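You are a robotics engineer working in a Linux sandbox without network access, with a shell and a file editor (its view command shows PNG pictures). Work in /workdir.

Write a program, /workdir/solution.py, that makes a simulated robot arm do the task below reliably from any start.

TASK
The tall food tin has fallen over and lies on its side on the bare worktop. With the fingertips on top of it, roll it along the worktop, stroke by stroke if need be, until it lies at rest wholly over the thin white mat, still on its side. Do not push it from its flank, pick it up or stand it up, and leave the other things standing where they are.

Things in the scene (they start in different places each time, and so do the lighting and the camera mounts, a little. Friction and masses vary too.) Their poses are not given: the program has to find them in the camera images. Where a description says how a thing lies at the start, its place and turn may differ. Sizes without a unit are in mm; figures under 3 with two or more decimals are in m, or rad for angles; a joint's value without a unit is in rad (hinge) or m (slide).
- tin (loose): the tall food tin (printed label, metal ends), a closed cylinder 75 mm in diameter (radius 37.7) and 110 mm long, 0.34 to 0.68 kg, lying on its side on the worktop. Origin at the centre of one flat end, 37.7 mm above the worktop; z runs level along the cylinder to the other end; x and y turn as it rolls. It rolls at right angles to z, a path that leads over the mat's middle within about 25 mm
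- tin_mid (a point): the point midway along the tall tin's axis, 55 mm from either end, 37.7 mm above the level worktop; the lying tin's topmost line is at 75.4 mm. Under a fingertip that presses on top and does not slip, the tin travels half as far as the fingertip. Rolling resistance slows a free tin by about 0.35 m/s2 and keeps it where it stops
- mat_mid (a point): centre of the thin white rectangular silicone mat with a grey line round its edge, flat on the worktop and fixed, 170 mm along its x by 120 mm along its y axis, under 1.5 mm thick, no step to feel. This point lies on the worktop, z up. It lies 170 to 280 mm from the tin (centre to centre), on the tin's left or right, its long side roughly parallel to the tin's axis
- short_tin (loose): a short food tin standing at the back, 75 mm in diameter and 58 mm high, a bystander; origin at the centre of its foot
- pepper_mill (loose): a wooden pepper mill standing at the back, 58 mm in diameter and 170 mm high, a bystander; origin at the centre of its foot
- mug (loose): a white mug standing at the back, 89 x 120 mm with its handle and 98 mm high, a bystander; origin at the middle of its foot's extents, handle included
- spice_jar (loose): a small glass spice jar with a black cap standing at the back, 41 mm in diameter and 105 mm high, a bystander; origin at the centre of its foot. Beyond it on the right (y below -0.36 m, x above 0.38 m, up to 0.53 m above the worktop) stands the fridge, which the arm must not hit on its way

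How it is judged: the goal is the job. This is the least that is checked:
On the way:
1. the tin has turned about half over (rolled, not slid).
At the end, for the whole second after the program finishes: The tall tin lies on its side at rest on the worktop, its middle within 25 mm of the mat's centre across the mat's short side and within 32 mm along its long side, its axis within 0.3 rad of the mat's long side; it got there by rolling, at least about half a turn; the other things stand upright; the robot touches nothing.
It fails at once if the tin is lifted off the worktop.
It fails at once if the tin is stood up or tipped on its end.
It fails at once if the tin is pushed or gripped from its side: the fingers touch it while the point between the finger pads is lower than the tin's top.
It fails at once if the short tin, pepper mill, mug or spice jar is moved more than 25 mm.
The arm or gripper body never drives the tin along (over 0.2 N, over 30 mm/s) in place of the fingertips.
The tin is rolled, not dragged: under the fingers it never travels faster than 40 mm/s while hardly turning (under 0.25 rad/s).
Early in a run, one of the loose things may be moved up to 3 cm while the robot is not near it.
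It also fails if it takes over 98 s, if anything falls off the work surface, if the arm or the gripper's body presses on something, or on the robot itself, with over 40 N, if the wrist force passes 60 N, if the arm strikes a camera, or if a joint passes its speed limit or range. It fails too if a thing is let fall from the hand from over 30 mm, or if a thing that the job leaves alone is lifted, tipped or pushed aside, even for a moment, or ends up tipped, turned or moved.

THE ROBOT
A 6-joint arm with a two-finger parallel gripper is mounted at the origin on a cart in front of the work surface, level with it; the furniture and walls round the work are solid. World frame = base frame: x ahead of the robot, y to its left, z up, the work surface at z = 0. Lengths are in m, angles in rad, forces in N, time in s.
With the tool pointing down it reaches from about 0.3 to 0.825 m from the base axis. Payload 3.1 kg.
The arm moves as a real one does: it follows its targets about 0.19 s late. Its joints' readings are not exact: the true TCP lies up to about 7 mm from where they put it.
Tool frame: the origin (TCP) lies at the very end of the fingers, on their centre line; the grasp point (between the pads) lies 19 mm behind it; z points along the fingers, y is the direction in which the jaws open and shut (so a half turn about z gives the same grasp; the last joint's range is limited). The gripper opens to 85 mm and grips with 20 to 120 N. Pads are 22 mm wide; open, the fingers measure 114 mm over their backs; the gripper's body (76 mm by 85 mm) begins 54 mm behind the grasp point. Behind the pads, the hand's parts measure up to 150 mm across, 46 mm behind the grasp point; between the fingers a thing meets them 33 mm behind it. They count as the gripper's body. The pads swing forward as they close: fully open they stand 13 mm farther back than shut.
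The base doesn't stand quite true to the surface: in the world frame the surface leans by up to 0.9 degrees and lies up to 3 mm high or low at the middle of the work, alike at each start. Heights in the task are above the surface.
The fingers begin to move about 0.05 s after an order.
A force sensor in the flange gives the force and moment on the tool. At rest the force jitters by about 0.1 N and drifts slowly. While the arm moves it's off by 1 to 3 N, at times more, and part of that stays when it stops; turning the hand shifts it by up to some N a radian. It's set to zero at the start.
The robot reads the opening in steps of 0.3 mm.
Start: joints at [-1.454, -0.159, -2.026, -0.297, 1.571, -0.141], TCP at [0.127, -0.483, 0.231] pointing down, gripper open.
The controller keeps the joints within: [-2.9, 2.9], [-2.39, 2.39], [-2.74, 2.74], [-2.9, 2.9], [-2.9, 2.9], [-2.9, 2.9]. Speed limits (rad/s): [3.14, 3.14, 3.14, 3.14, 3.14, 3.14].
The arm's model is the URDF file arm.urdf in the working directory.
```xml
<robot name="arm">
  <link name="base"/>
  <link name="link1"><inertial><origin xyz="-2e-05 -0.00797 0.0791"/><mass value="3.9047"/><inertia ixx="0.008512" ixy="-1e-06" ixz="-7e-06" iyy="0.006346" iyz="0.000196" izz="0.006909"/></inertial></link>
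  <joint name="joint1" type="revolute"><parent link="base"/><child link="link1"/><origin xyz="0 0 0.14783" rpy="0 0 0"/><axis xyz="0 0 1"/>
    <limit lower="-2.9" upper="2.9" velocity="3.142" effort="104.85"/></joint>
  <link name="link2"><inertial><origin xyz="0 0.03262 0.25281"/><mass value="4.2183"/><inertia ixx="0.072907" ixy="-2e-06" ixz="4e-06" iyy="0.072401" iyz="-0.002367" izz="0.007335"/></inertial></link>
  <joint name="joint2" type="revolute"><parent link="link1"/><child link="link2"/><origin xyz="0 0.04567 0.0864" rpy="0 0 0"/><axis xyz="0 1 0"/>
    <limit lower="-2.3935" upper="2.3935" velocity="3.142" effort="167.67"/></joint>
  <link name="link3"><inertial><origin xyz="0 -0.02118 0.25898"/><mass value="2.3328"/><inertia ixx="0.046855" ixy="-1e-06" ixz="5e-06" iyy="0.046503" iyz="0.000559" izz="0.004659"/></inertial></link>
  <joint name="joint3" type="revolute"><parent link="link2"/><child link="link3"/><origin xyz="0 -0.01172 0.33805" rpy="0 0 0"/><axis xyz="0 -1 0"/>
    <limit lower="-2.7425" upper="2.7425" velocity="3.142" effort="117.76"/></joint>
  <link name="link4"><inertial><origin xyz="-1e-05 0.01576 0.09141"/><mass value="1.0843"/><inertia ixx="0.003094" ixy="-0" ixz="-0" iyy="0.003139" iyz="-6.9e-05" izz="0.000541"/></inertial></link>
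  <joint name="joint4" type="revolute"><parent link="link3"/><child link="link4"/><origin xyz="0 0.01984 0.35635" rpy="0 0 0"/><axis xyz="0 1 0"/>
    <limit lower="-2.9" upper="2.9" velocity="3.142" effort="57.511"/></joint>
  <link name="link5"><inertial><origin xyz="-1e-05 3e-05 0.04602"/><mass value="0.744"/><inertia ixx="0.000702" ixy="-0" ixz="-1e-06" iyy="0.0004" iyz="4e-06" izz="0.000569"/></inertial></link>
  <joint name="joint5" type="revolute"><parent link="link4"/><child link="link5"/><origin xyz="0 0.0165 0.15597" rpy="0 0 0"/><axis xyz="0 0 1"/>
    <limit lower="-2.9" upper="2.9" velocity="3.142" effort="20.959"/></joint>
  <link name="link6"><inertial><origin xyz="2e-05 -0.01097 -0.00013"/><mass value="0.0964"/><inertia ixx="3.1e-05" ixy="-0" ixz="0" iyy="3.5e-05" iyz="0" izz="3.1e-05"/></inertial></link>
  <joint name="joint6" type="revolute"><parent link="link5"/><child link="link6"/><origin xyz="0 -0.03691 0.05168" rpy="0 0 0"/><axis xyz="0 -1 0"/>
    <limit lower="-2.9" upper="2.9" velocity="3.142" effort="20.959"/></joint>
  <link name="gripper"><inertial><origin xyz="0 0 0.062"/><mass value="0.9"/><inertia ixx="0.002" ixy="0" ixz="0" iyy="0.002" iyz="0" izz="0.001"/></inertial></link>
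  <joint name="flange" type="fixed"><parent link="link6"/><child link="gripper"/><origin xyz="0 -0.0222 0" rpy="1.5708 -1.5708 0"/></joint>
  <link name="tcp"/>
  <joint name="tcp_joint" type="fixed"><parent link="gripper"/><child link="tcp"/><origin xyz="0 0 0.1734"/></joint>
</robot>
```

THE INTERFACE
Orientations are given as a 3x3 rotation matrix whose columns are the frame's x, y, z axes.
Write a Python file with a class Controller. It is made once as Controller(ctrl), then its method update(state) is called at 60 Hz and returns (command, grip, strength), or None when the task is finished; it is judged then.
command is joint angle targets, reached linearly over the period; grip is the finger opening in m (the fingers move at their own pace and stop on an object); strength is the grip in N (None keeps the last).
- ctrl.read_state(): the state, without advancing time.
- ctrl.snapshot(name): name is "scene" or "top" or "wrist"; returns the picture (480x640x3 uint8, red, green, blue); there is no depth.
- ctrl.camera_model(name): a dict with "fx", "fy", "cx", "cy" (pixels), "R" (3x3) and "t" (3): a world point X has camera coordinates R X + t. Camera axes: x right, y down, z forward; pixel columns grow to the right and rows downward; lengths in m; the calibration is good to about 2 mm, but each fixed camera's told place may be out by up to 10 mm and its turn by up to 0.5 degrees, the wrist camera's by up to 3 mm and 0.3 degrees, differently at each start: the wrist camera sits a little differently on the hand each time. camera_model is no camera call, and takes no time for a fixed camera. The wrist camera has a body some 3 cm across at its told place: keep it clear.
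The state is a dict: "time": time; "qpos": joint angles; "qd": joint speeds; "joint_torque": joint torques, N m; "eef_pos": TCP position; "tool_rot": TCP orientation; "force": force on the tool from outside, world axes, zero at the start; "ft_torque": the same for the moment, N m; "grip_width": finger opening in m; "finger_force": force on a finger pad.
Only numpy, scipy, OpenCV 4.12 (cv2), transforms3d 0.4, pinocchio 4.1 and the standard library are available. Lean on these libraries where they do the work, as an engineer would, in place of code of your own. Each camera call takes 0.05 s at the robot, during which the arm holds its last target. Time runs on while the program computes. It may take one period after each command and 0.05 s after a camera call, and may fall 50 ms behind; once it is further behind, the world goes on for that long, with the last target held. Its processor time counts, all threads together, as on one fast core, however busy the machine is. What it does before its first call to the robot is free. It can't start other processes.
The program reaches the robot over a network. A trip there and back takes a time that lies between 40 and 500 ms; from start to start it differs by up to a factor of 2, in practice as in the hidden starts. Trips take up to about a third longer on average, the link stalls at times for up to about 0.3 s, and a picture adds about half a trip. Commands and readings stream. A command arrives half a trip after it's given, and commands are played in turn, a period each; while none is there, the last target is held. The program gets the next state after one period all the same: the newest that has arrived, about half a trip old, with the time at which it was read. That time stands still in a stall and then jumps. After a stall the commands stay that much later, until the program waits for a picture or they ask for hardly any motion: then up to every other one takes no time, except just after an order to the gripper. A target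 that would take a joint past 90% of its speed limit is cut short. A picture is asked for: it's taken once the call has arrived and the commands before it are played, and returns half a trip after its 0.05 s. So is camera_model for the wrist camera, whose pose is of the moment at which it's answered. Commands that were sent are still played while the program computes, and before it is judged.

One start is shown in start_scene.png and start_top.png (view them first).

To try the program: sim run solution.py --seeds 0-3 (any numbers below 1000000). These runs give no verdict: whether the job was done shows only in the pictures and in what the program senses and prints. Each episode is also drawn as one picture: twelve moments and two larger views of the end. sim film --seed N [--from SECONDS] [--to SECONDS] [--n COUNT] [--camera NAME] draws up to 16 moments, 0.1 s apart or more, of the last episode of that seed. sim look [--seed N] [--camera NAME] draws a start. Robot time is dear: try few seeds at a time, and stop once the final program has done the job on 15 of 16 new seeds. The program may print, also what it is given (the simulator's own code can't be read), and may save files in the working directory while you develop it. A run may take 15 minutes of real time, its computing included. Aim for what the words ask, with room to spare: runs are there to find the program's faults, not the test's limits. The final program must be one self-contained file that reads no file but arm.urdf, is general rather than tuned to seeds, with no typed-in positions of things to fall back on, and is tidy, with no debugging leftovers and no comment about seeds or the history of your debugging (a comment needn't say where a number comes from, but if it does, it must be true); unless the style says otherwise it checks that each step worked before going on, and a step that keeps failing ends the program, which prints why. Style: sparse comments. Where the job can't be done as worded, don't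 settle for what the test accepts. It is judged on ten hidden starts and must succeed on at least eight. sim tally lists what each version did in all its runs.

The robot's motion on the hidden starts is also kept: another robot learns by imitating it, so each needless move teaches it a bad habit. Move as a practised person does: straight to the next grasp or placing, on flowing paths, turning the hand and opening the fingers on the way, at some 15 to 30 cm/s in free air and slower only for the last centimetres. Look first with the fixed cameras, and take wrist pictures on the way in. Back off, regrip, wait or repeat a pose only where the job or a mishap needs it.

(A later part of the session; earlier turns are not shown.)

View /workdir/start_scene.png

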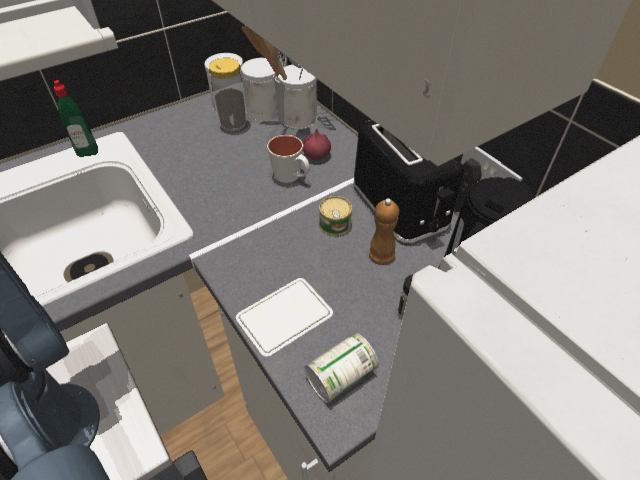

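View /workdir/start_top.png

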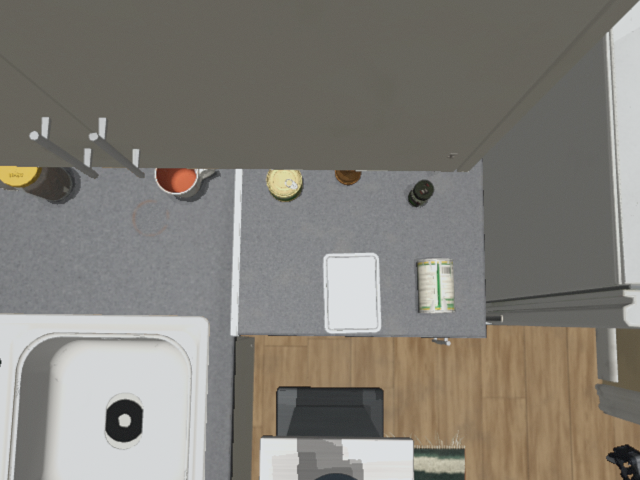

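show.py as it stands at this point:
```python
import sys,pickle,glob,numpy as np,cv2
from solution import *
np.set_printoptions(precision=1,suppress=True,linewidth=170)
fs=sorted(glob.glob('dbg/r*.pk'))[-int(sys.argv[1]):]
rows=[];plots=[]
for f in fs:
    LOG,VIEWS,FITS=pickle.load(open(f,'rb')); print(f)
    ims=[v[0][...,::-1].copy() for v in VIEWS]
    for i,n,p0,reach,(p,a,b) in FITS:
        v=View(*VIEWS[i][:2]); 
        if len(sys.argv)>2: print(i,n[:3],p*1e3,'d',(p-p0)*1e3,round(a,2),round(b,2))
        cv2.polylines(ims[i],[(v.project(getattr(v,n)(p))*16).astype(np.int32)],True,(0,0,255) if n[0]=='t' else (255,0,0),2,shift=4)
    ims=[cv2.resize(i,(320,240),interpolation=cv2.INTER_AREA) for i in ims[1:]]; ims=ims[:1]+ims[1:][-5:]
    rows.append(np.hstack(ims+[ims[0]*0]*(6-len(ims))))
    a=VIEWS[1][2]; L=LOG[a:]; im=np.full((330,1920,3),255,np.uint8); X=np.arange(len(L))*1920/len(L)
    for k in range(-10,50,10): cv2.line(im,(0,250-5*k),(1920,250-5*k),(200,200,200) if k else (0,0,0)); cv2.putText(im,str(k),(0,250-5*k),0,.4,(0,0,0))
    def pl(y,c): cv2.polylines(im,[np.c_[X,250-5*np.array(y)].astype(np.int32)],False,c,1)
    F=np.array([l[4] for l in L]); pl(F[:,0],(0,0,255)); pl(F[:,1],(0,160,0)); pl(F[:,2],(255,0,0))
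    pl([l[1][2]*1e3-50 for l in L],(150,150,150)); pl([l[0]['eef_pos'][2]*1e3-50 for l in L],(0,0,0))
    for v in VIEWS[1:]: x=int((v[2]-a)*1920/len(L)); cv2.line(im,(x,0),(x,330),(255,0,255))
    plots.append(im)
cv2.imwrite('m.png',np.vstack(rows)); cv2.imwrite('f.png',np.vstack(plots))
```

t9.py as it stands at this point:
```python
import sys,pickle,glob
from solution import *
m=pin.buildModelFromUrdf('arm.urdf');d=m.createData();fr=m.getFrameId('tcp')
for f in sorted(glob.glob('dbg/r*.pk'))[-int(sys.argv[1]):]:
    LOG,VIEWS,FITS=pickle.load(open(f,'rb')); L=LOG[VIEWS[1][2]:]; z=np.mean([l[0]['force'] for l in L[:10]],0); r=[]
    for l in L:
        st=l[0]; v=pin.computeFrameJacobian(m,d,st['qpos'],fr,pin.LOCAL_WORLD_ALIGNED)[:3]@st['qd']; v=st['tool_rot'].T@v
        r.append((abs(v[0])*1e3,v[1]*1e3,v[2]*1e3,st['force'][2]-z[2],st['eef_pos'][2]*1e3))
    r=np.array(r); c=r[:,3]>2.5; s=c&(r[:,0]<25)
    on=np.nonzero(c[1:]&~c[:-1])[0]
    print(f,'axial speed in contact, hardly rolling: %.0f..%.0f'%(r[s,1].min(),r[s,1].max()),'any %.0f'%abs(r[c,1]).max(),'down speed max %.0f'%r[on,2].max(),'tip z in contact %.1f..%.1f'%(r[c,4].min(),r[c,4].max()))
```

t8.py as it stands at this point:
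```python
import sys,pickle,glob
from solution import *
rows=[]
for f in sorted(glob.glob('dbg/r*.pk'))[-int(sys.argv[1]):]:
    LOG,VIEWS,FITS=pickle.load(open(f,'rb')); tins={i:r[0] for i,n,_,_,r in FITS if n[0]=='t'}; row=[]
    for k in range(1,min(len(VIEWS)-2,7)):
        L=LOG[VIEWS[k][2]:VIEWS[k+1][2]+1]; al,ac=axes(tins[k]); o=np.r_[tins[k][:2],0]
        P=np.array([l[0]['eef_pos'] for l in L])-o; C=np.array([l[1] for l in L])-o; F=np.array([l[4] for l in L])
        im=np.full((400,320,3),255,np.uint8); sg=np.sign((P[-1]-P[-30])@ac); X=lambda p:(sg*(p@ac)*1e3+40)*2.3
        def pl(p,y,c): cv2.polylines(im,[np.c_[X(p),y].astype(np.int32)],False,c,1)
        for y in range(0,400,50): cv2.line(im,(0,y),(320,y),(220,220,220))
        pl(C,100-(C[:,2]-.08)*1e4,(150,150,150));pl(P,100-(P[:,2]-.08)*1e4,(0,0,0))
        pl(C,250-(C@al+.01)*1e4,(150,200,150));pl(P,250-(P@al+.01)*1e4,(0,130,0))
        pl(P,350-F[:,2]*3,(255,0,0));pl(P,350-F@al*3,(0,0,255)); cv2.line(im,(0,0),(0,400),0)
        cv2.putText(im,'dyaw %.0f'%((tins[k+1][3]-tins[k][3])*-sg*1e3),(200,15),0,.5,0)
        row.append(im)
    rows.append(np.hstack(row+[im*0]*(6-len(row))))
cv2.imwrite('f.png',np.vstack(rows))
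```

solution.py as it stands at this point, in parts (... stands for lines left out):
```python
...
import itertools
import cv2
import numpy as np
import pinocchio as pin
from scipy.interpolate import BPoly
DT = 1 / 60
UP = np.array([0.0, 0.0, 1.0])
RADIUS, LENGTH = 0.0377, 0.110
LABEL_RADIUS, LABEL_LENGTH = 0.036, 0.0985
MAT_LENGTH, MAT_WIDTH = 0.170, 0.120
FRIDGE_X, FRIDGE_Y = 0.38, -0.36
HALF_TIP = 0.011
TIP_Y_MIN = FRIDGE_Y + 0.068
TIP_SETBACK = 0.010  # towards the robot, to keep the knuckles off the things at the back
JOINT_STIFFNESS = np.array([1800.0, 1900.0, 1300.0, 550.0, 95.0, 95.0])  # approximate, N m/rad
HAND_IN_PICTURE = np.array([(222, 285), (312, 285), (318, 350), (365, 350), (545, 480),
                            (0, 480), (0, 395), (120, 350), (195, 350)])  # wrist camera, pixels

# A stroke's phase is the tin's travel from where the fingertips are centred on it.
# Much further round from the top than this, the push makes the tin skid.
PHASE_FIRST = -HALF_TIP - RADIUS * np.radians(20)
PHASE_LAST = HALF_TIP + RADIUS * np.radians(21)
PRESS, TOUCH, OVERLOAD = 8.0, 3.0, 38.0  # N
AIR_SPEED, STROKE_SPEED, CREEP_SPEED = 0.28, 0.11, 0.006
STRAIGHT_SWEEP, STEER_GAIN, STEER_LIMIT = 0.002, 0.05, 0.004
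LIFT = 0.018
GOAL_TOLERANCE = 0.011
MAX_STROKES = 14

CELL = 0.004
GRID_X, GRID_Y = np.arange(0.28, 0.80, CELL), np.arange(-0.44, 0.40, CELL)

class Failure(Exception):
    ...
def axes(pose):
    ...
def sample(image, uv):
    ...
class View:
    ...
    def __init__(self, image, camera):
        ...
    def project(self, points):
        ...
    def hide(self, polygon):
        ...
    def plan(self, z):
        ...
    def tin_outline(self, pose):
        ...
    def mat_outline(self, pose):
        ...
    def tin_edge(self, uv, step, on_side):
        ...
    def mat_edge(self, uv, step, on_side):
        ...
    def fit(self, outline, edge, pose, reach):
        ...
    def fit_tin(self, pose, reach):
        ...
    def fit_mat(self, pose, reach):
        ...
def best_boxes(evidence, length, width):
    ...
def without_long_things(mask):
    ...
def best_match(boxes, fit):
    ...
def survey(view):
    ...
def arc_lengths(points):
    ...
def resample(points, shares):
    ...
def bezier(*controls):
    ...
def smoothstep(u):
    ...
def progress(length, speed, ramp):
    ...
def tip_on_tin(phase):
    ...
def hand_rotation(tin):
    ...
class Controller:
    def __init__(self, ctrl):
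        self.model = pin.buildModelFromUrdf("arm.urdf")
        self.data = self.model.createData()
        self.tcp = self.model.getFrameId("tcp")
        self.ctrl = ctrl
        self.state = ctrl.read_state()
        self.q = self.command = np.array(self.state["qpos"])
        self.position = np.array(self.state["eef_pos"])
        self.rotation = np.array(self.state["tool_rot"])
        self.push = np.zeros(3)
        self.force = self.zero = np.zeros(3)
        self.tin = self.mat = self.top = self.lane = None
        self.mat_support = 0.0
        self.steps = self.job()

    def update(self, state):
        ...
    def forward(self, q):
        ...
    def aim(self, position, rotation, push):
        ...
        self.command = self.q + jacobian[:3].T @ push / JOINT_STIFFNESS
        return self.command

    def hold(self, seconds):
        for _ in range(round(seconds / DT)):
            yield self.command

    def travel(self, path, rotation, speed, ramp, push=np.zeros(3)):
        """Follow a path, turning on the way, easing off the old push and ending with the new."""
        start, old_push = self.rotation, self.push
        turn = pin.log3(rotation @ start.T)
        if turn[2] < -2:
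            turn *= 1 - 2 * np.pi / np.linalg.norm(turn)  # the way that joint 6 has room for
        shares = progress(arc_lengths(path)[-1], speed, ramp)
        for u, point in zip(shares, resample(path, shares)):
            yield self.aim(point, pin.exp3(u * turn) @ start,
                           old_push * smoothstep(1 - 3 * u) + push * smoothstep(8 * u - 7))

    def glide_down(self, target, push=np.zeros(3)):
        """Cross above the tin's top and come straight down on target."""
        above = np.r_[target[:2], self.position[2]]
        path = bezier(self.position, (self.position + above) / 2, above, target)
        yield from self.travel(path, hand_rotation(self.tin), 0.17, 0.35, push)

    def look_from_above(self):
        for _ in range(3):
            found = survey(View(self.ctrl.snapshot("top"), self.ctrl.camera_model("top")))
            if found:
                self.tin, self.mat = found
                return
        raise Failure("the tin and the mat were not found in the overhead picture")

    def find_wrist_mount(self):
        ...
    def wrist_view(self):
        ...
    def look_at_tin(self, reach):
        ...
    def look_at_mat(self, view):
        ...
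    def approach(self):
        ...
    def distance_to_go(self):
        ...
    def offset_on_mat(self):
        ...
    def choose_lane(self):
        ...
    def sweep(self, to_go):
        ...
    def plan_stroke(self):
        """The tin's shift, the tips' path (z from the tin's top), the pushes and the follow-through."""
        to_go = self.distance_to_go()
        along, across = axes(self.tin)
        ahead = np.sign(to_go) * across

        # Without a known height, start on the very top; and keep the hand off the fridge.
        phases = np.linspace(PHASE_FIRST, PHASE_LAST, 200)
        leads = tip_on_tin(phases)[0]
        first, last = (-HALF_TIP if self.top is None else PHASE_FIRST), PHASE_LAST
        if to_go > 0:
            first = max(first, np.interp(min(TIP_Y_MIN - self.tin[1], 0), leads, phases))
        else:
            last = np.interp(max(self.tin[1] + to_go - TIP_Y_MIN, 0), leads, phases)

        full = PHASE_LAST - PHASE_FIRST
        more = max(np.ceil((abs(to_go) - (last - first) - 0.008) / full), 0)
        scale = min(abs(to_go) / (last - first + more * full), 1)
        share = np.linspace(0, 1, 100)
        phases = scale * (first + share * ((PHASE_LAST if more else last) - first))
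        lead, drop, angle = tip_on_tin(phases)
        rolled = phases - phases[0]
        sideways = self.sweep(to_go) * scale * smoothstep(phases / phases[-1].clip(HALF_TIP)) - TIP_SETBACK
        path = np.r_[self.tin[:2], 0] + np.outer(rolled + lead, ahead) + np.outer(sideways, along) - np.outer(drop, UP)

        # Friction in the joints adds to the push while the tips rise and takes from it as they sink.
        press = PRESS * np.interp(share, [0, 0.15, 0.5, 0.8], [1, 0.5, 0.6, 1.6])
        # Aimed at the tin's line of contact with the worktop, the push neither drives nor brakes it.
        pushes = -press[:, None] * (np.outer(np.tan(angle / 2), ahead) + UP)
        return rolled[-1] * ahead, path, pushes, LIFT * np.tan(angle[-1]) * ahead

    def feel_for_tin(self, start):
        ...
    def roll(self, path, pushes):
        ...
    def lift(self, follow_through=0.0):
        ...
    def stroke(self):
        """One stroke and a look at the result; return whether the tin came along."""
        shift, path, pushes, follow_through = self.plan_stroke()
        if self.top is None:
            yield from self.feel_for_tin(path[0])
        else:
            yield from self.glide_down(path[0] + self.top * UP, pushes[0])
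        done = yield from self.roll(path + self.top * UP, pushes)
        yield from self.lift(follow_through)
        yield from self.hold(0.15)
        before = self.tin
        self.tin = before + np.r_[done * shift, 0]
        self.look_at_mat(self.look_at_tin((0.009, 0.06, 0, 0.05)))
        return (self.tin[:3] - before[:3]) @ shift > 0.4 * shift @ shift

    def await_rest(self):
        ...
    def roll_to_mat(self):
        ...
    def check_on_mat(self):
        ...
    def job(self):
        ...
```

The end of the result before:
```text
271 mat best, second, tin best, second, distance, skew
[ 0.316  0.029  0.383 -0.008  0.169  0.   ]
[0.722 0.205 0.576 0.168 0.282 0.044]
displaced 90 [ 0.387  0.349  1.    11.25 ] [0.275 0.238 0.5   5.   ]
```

```bash
cd /workdir; sim run solution.py --seeds 52,1000,1001,1002,1003,1004,1005
cat > ends.py <<'E'
import sys,glob,os,cv2,numpy as np
o=[]
for s in sys.argv[1:]:
    im=cv2.imread(max(glob.glob(f'pics/film_*_{s}.png'),key=os.path.getmtime))
    a=cv2.resize(im[675:,:600],(400,300),interpolation=cv2.INTER_AREA); b=cv2.resize(im[830:1030,740:1100],(540,300))
    o.append(cv2.putText(np.hstack([a,b]),s,(5,50),0,.8,(0,0,255),2))
o+=[o[0]*0]*(len(o)%2)
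cv2.imwrite('m.png',np.vstack([np.hstack(o[i:i+2]) for i in range(0,len(o),2)]))
E
python ends.py 52 1000 1001 1002 1003 1004 1005
```

View /workdir/m.png

```text
seed 52: ran (27.32 s, 1.49 s of it while the program computed)
  peaks (forces smoothed over 0.04 s; joint_speed as a share of its limit): {'wrist_N': 22.02, 'joint_speed': 0.27}
  printed:
    The tin rests -2 mm along, 3 mm across and 0.01 rad from the mat's middle.
seed 1000: ran (27.42 s, 1.46 s of it while the program computed)
  peaks (forces smoothed over 0.04 s; joint_speed as a share of its limit): {'wrist_N': 37.51, 'joint_speed': 0.26}
  printed:
    The tin rests 11 mm along, -5 mm across and -0.15 rad from the mat's middle.
seed 1001: ran (23.32 s, 1.44 s of it while the program computed)
  peaks (forces smoothed over 0.04 s; joint_speed as a share of its limit): {'wrist_N': 18.76, 'joint_speed': 0.33}
  printed:
    The tin rests -11 mm along, 1 mm across and -0.04 rad from the mat's middle.
seed 1002: ran (23.77 s, 1.16 s of it while the program computed)
  peaks (forces smoothed over 0.04 s; joint_speed as a share of its limit): {'wrist_N': 30.4, 'joint_speed': 0.26}
  printed:
    The tin rests 2 mm along, -1 mm across and -0.04 rad from the mat's middle.
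seed 1003: ran (22.01 s, 1.07 s of it while the program computed)
  peaks (forces smoothed over 0.04 s; joint_speed as a share of its limit): {'wrist_N': 23.28, 'joint_speed': 0.33}
  printed:
    The tin rests -2 mm along, 1 mm across and 0.14 rad from the mat's middle.
seed 1004: ran (27.2 s, 1.2 s of it while the program computed)
  peaks (forces smoothed over 0.04 s; joint_speed as a share of its limit): {'wrist_N': 25.73, 'joint_speed': 0.26}
  printed:
    Stopped: the tin overhangs the mat, 28 mm along, -4 mm across and -0.11 rad from the mat's middle.
seed 1005: ran (29.14 s, 1.33 s of it while the program computed)
  peaks (forces smoothed over 0.04 s; joint_speed as a share of its limit): {'wrist_N': 33.08, 'joint_speed': 0.28}
  printed:
    The tin rests 5 mm along, -3 mm across and -0.11 rad from the mat's middle.
seed 52 drawn, picture: /workdir/pics/film_28_52.png
seed 1000 drawn, picture: /workdir/pics/film_28_1000.png
seed 1001 drawn, picture: /workdir/pics/film_28_1001.png
seed 1002 drawn, picture: /workdir/pics/film_28_1002.png
seed 1003 drawn, picture: /workdir/pics/film_28_1003.png
seed 1004 drawn, picture: /workdir/pics/film_28_1004.png
seed 1005 drawn, picture: /workdir/pics/film_28_1005.png
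7 run
```

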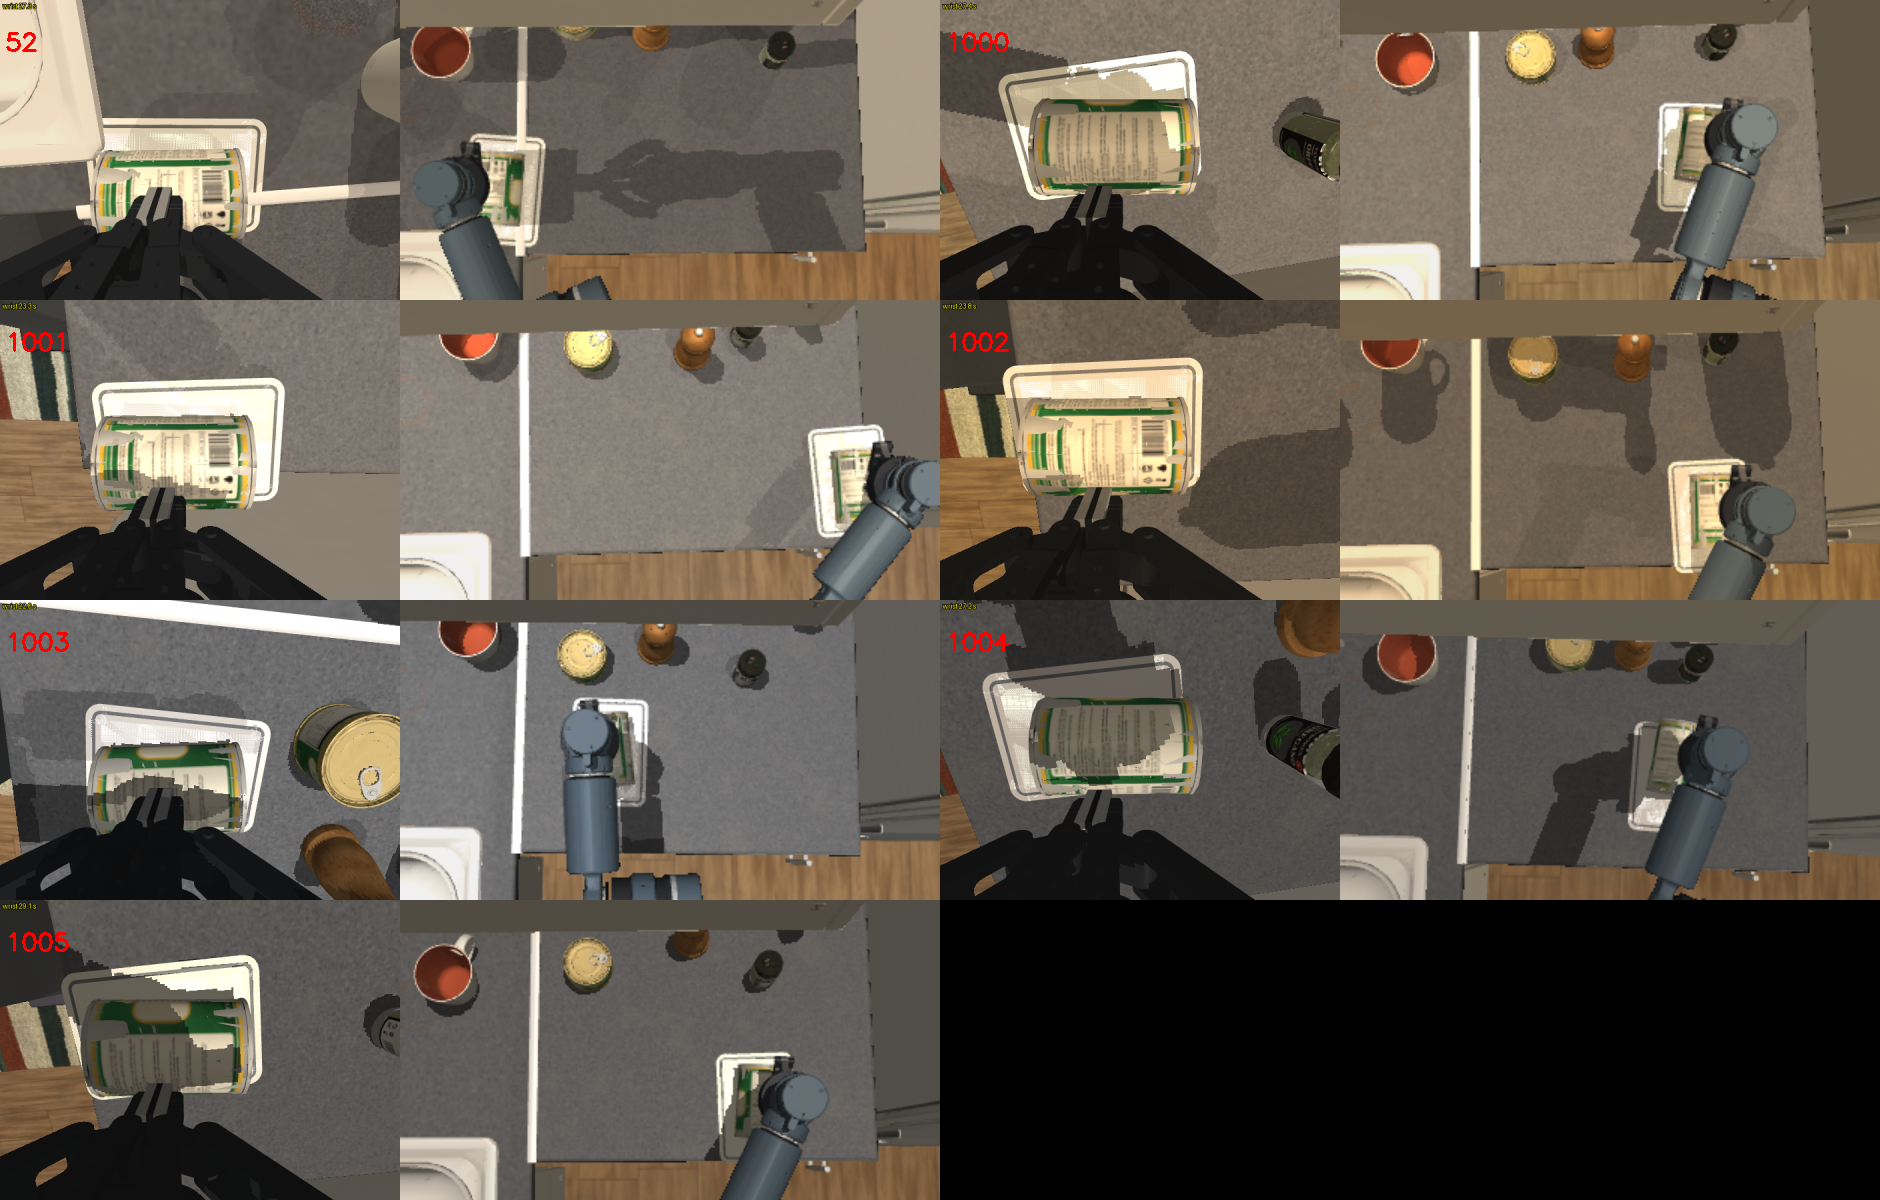

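```bash
cd /workdir; cat solution.py devtail.py > dev.py; sim run dev.py --seeds 1004,1000; python show.py 2 v; python t9.py 2; cp f.png f2.png; python t8.py 2
```

View /workdir/f.png

View /workdir/f2.png

```text
seed 1004: ran (27.08 s, 1.0 s of it while the program computed)
  peaks (forces smoothed over 0.04 s; joint_speed as a share of its limit): {'wrist_N': 27.23, 'joint_speed': 0.26}
  printed:
    The tin rests 23 mm along, -6 mm across and -0.13 rad from the mat's middle.
    /workdir/dbg/r17992216929.pk
seed 1000: ran (26.5 s, 0.93 s of it while the program computed)
  peaks (forces smoothed over 0.04 s; joint_speed as a share of its limit): {'wrist_N': 36.13, 'joint_speed': 0.26}
  printed:
    The tin rests 12 mm along, -5 mm across and -0.14 rad from the mat's middle.
    /workdir/dbg/r17992216922.pk
seed 1000 drawn, picture: /workdir/pics/film_30_1000.png
seed 1004 drawn, picture: /workdir/pics/film_30_1004.png
2 run
dbg/r17992216922.pk
0 mat [ 520.1 -123.     2.   -62.5] d [ -3.9   1.    2.  -62.5] 0.6 1.0
0 mat [320.8 338.5   0.   12.5] d [ 0.7 -1.5  0.  12.5] 0.28 1.0
0 mat [521.4 173.8   0.5  -6.2] d [-2.6 -2.3  0.5 -6.2] 0.31 1.0
0 tin [541.5 140.   37.7 -93.7] d [  1.5  -0.    0.  -31.2] 0.63 1.0
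0 tin [619.6 133.9  38.2 -62.5] d [ 3.6 -2.1  0.5  0. ] 0.2 1.0
0 tin [ 446.6 -340.2   37.7  -25. ] d [ 2.6 -0.2  0.  37.5] 0.08 1.0
1 tin [535.8 139.   44.2 -68.7] d [-5.7 -1.   6.5 25. ] 0.78 0.84
1 mat [ 520.1 -123.     6.5  -62.5] d [0. 0. 0. 0.] 0.0 0.0
2 tin [535.2 103.2  46.7 -75. ] d [ 1.7 -2.4  2.5 -6.3] 0.86 0.89
2 mat [ 520.1 -123.     9.   -62.5] d [0. 0. 0. 0.] 0.0 0.0
3 tin [539.2  51.8  47.7 -93.7] d [  7.4  -6.2   1.  -18.7] 0.65 0.88
3 mat [ 523.9 -121.4   10.   -62.5] d [3.9 1.6 0.  0. ] 0.49 0.06
4 tin [ 540.9    0.3   47.7 -125. ] d [  5.8  -7.7   0.  -31.2] 0.64 0.88
4 mat [ 524.5 -123.7    8.5  -56.2] d [ 4.5 -0.7 -1.5  6.2] 0.6 0.29
5 tin [ 541.   -47.2   48.2 -156.2] d [  5.3  -6.3   0.5 -31.3] 0.79 0.88
5 mat [ 524.5 -129.7    9.5  -56.2] d [ 4.5 -6.7 -1.   6.2] 0.66 0.32
6 tin [ 540.   -91.5   49.2 -175. ] d [  5.1  -6.1   1.  -18.7] 0.73 0.88
6 mat [ 525.3 -124.1   10.5  -56.2] d [ 5.2 -1.1 -1.   6.2] 0.52 0.52
7 tin [ 537.  -130.    47.7 -206.2] d [  2.8  -5.4  -1.5 -31.2] 0.72 0.88
7 mat [ 524.5 -124.4   10.   -50. ] d [-0.8 -0.3  0.   6.2] 0.64 0.78
8 tin [ 536.7 -129.6   47.2 -193.7] d [-0.3  0.4 -0.5 12.5] 0.73 0.88
dbg/r17992216929.pk
0 mat [500.8 -95.4   1.  -62.5] d [  4.8  16.6   1.  -62.5] 0.69 1.0
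0 mat [312.4 321.8   0.    0. ] d [ 0.4 -2.2  0.   0. ] 0.35 1.0
0 mat [552.7 156.3   0.  -12.5] d [  0.7  -3.7   0.  -12.5] 0.3 1.0
0 tin [521.6 147.5  37.7 -75. ] d [ -2.4   3.5   0.  -12.5] 0.68 1.0
0 tin [457.5 185.4  38.2  -6.2] d [ 1.5  5.4  0.5 56.2] 0.11 1.0
0 tin [ 580.  -356.4   37.7  -25. ] d [-0.  -0.4  0.  37.5] 0.03 1.0
1 tin [525.7 162.3  46.2 -56.2] d [ 4.1 14.7  8.5 18.8] 0.81 0.85
1 mat [500.8 -95.4   8.5 -62.5] d [0. 0. 0. 0.] 0.0 0.0
2 tin [525.8 123.9  47.7 -68.7] d [  2.   -5.4   1.5 -12.5] 0.8 0.88
2 mat [500.8 -95.4  10.  -62.5] d [0. 0. 0. 0.] 0.0 0.0
3 tin [531.   73.4  48.7 -87.5] d [  8.2  -6.6   1.  -18.8] 0.64 0.88
3 mat [500.2 -98.8  11.  -62.5] d [-0.6 -3.3  0.   0. ] 0.63 0.01
4 tin [ 531.8   27.2   49.2 -112.5] d [  4.6  -3.7   0.5 -25. ] 0.68 0.89
4 mat [506.2 -99.1  10.5 -50. ] d [ 5.4 -3.7 -1.  12.5] 0.68 0.31
5 tin [ 532.2  -19.9   49.7 -143.8] d [  5.   -5.8   0.5 -31.2] 0.7 0.88
5 mat [505.8 -99.5  10.5 -50. ] d [ 5.  -4.1 -1.5 12.5] 0.74 0.25
6 tin [ 531.8  -64.3   49.7 -162.5] d [  5.2  -6.1   0.  -18.7] 0.74 0.88
6 mat [505.8 -99.5  11.  -56.2] d [ 5.  -4.1 -1.   6.2] 0.69 0.34
7 tin [ 530.5 -107.1   50.7 -181.3] d [  4.6  -6.4   1.  -18.8] 0.71 0.87
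7 mat [506.2 -99.9  12.  -50. ] d [ 0.4 -0.4 -1.   6.3] 0.71 0.63
8 tin [ 529.3 -107.2   49.2 -175. ] d [-1.2 -0.2 -1.5  6.3] 0.72 0.88
dbg/r17992216922.pk axial speed in contact, hardly rolling: -5..19 any 25 down speed max 17 tip z in contact 76.4..81.9
dbg/r17992216929.pk axial speed in contact, hardly rolling: -7..27 any 27 down speed max 44 tip z in contact 75.2..81.6
```

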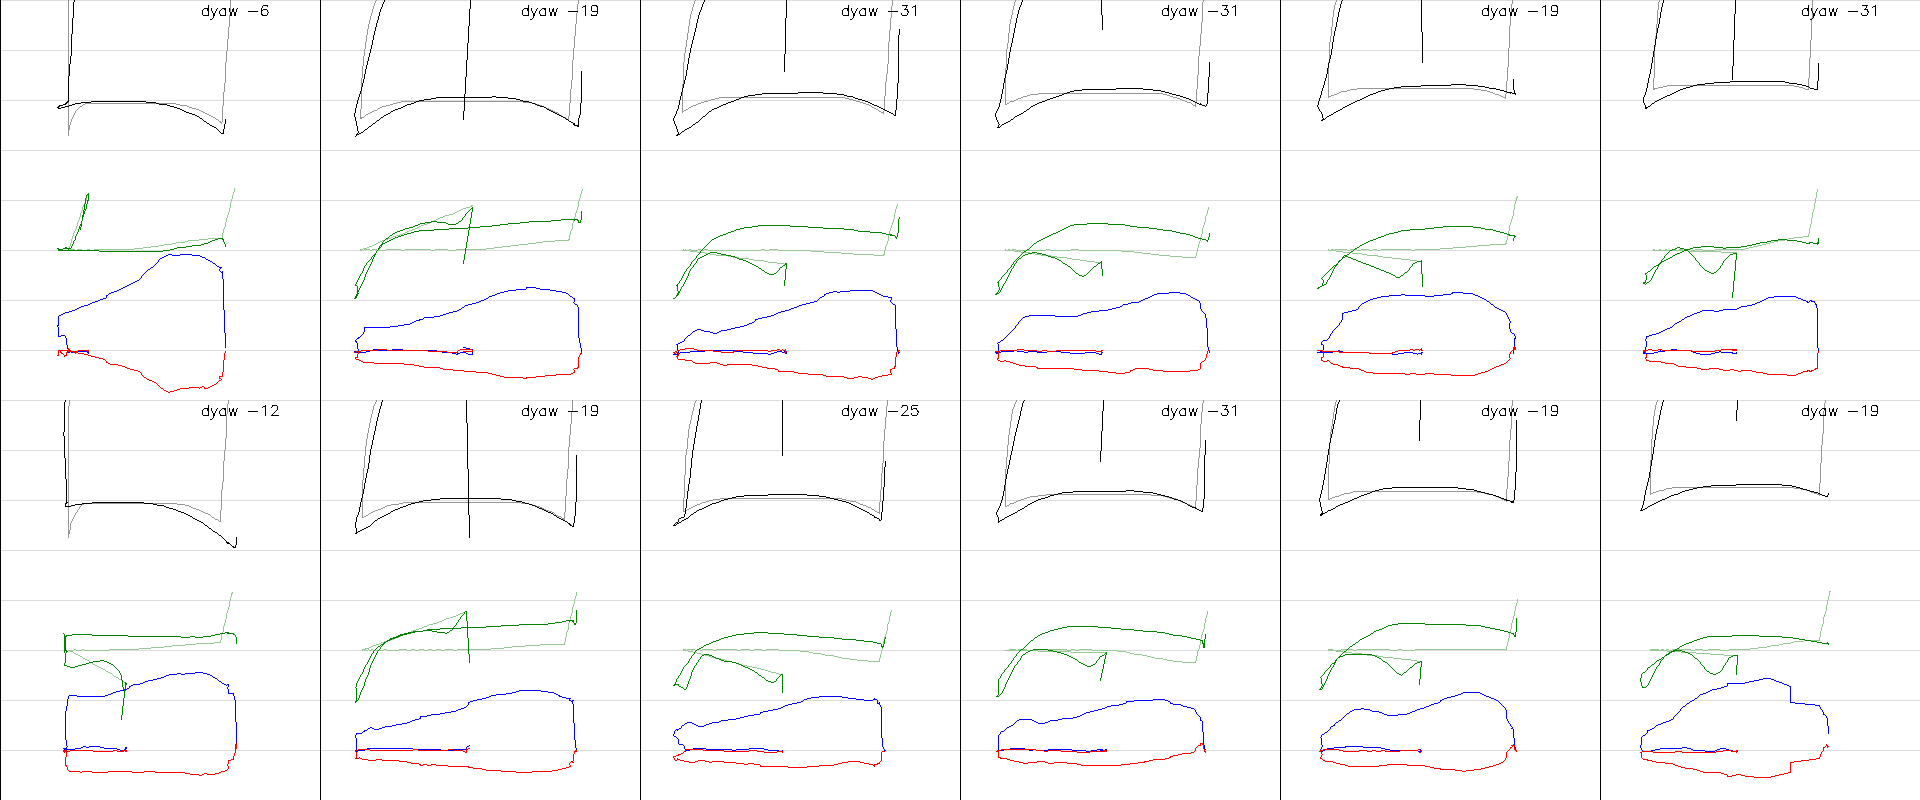

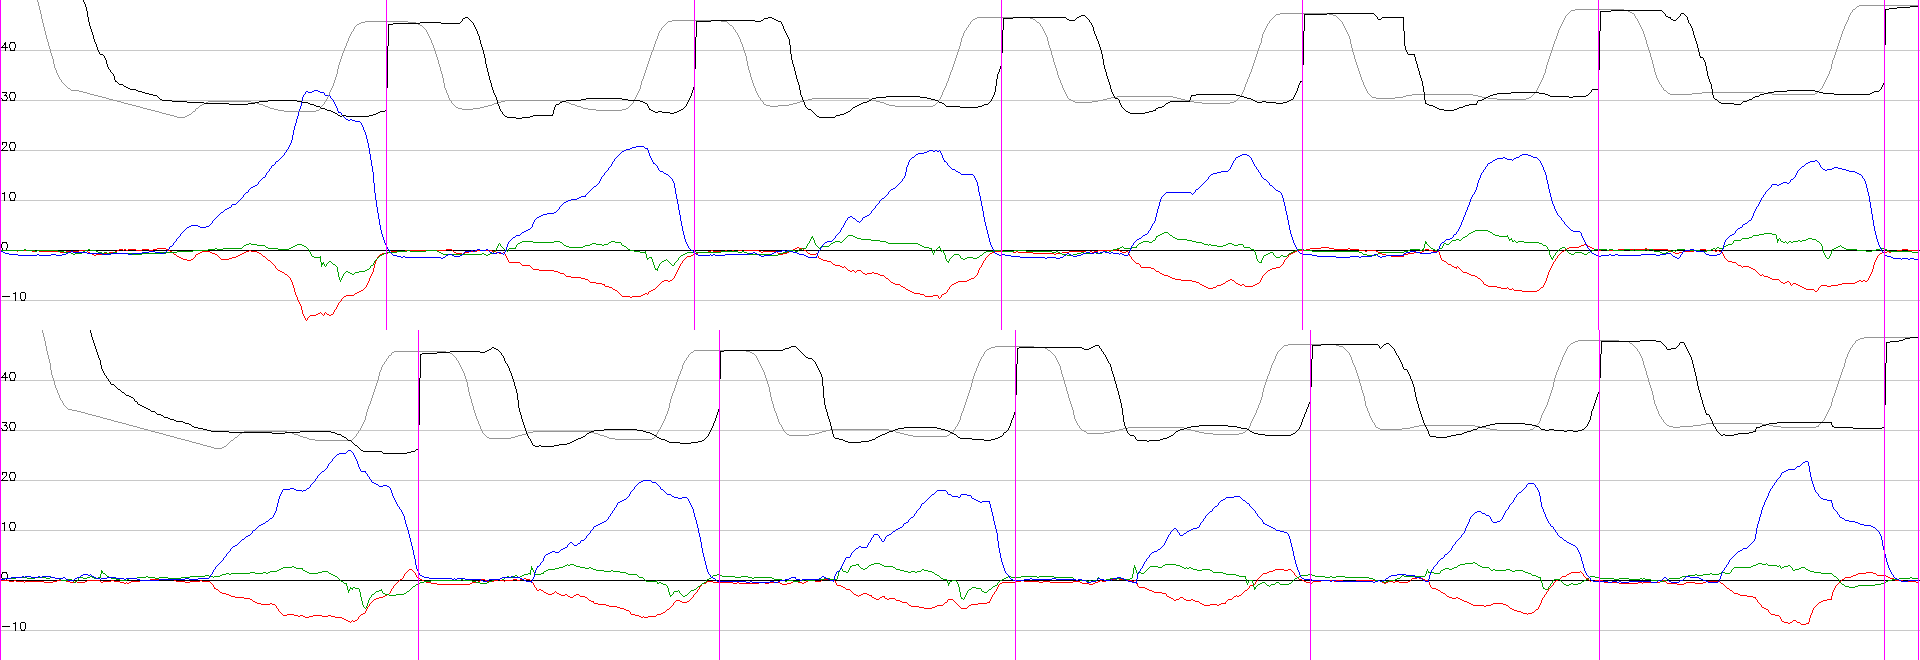

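```bash
cd /workdir; python - <<'E'
s=open('solution.py').read()
def rep(a,b):
    global s
    assert s.count(a)==1,a
    s=s.replace(a,b)
i=s.index("    def travel(self"); j=s.index("    def look_from_above")
s=s[:i]+'''    def travel(self, path, rotation, speed, ramp):
        """Follow a path, turning on the way and easing off any push."""
        start, push = self.rotation, self.push
        turn = pin.log3(rotation @ start.T)
        if turn[2] < -2:
            turn *= 1 - 2 * np.pi / np.linalg.norm(turn)  # the way that joint 6 has room for
        shares = progress(arc_lengths(path)[-1], speed, ramp)
        for u, point in zip(shares, resample(path, shares)):
            yield self.aim(point, pin.exp3(u * turn) @ start, push * smoothstep(1 - 3 * u))

    def glide_down(self, target):
        """Cross above the tin's top and come straight down to target."""
        above = np.r_[target[:2], self.position[2]]
        path = bezier(self.position, (self.position + above) / 2, above, target)
        yield from self.travel(path, hand_rotation(self.tin), 0.17, 0.3)

    def land(self, target, push):
        """Take the last millimetres slowly, so that the joints have caught up when the tips touch."""
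        gap = 0.004 * UP
        yield from self.glide_down(target + gap)
        for u in np.linspace(0, 1, round(0.45 / DT)):
            yield self.aim(target + (1 - u) * gap, self.rotation, push * smoothstep(2 * u - 1))

'''+s[j:]
rep("yield from self.glide_down(path[0] + self.top * UP, pushes[0])","yield from self.land(path[0] + self.top * UP, pushes[0])")
rep('''        sideways = self.sweep(to_go) * scale * smoothstep(phases / phases[-1].clip(HALF_TIP)) - TIP_SETBACK
''','''        sweep = self.sweep(to_go) * smoothstep(phases / phases[-1].clip(HALF_TIP))
        sideways = scale * (sweep + self.trim * smoothstep(2.5 * share)) - TIP_SETBACK
''')
rep("self.mat_support = 0.0","self.mat_support = self.trim = 0.0")
rep('''        return (self.tin[:3] - before[:3]) @ shift > 0.4 * shift @ shift
''','''        moved = self.tin[:3] - before[:3]
        creep = moved @ axes((self.tin + before) / 2)[0]
        self.trim = np.clip(self.trim - 0.4 * creep, -TRIM_LIMIT, TRIM_LIMIT)
        return moved @ shift > 0.4 * shift @ shift
''')
rep("LIFT = 0.018","TRIM_LIMIT = 0.004  # on the sideways offset that cancels the tin's creep along its axis\nLIFT = 0.018")
rep("8.0, 3.0, 38.0","8.0, 3.0, 44.0")
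open('solution.py','w').write(s)
E
cat solution.py devtail.py > dev.py; sim run dev.py --seeds 1004,1000,1003; python show.py 3 v | grep -v -e ' mat ' -e '^0'; python t9.py 3;  python t8.py 3
```

View /workdir/f.png

```text
seed 1004: ran (29.0 s, 1.18 s of it while the program computed)
  peaks (forces smoothed over 0.04 s; joint_speed as a share of its limit): {'wrist_N': 27.4, 'joint_speed': 0.26}
  printed:
    The tin rests 2 mm along, -2 mm across and -0.06 rad from the mat's middle.
    /workdir/dbg/r17992218337.pk
seed 1000: ran (28.88 s, 1.19 s of it while the program computed)
  peaks (forces smoothed over 0.04 s; joint_speed as a share of its limit): {'wrist_N': 36.07, 'joint_speed': 0.26}
  printed:
    The tin rests -7 mm along, -1 mm across and -0.02 rad from the mat's middle.
    /workdir/dbg/r17992218358.pk
seed 1003: ran (23.31 s, 0.8 s of it while the program computed)
  peaks (forces smoothed over 0.04 s; joint_speed as a share of its limit): {'wrist_N': 24.02, 'joint_speed': 0.33}
  printed:
    The tin rests -12 mm along, 6 mm across and 0.11 rad from the mat's middle.
    /workdir/dbg/r17992218192.pk
seed 1000 drawn, picture: /workdir/pics/film_33_1000.png
seed 1003 drawn, picture: /workdir/pics/film_33_1003.png
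seed 1004 drawn, picture: /workdir/pics/film_33_1004.png
3 run
dbg/r17992218192.pk
1 tin [ 518.1 -133.6   45.7   18.8] d [-0.4 -6.4  8.  25. ] 0.77 0.81
2 tin [519.6 -95.5  45.7  18.8] d [2.2 5.3 0.  0. ] 0.81 0.62
3 tin [518.7 -47.9  44.7  25. ] d [-0.1  4.1 -1.   6.3] 0.72 0.63
4 tin [516.2  -3.5  44.2  56.3] d [-1.5  2.1 -0.5 31.3] 0.67 0.62
5 tin [515.4  42.7  45.7  87.5] d [ 1.6  4.6  1.5 31.3] 0.67 0.62
6 tin [512.   85.7  44.2  81.3] d [-0.2  6.  -1.5 -6.3] 0.78 0.64
7 tin [511.6  86.4  42.7 100. ] d [-0.4  0.7 -1.5 18.8] 0.78 0.68
dbg/r17992218337.pk
1 tin [525.7 162.3  46.2 -56.2] d [ 4.1 14.7  8.5 18.8] 0.81 0.85
2 tin [525.8 124.7  48.7 -62.5] d [ 2.  -4.6  2.5 -6.2] 0.81 0.88
3 tin [523.3  77.5  49.2 -68.7] d [ 0.2 -3.   0.5 -6.2] 0.64 0.89
4 tin [520.8  29.9  49.2 -75. ] d [ 0.5 -4.2  0.  -6.3] 0.66 0.88
5 tin [ 516.6  -15.4   49.2 -106.3] d [ -1.   -3.3   0.  -31.3] 0.71 0.89
6 tin [ 512.4  -65.1   50.2 -100. ] d [ 0.6 -4.6  1.   6.2] 0.71 0.89
7 tin [ 509.8 -102.5   49.7 -106.3] d [ 0.9 -2.4 -0.5 -6.3] 0.73 0.88
8 tin [ 508.3 -102.3   47.2 -106.3] d [-1.5  0.2 -2.5  0. ] 0.72 0.88
dbg/r17992218358.pk
1 tin [535.8 139.   44.2 -68.7] d [-5.7 -1.   6.5 25. ] 0.78 0.84
2 tin [535.3 103.5  46.2 -75. ] d [ 1.8 -2.1  2.  -6.3] 0.86 0.89
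3 tin [532.   55.6  47.2 -68.7] d [ 0.2 -2.6  1.   6.3] 0.67 0.89
4 tin [529.1   7.5  47.7 -75. ] d [ 0.1 -3.4  0.5 -6.2] 0.67 0.89
5 tin [525.6 -39.1  47.7 -87.5] d [ -0.2  -3.    0.  -12.5] 0.71 0.89
6 tin [521.6 -85.4  48.7 -87.5] d [-0.4 -4.1  1.   0. ] 0.75 0.89
7 tin [ 518.8 -125.6   48.7  -81.2] d [ 0.6 -2.3  0.   6.3] 0.76 0.88
8 tin [ 518.1 -125.2   47.2  -75. ] d [-0.7  0.4 -1.5  6.3] 0.73 0.88
dbg/r17992218192.pk axial speed in contact, hardly rolling: -9..6 any 15 down speed max 15 tip z in contact 77.5..82.0
dbg/r17992218337.pk axial speed in contact, hardly rolling: -7..9 any 14 down speed max 3 tip z in contact 75.5..81.6
dbg/r17992218358.pk axial speed in contact, hardly rolling: -10..10 any 10 down speed max 13 tip z in contact 76.6..81.7
```

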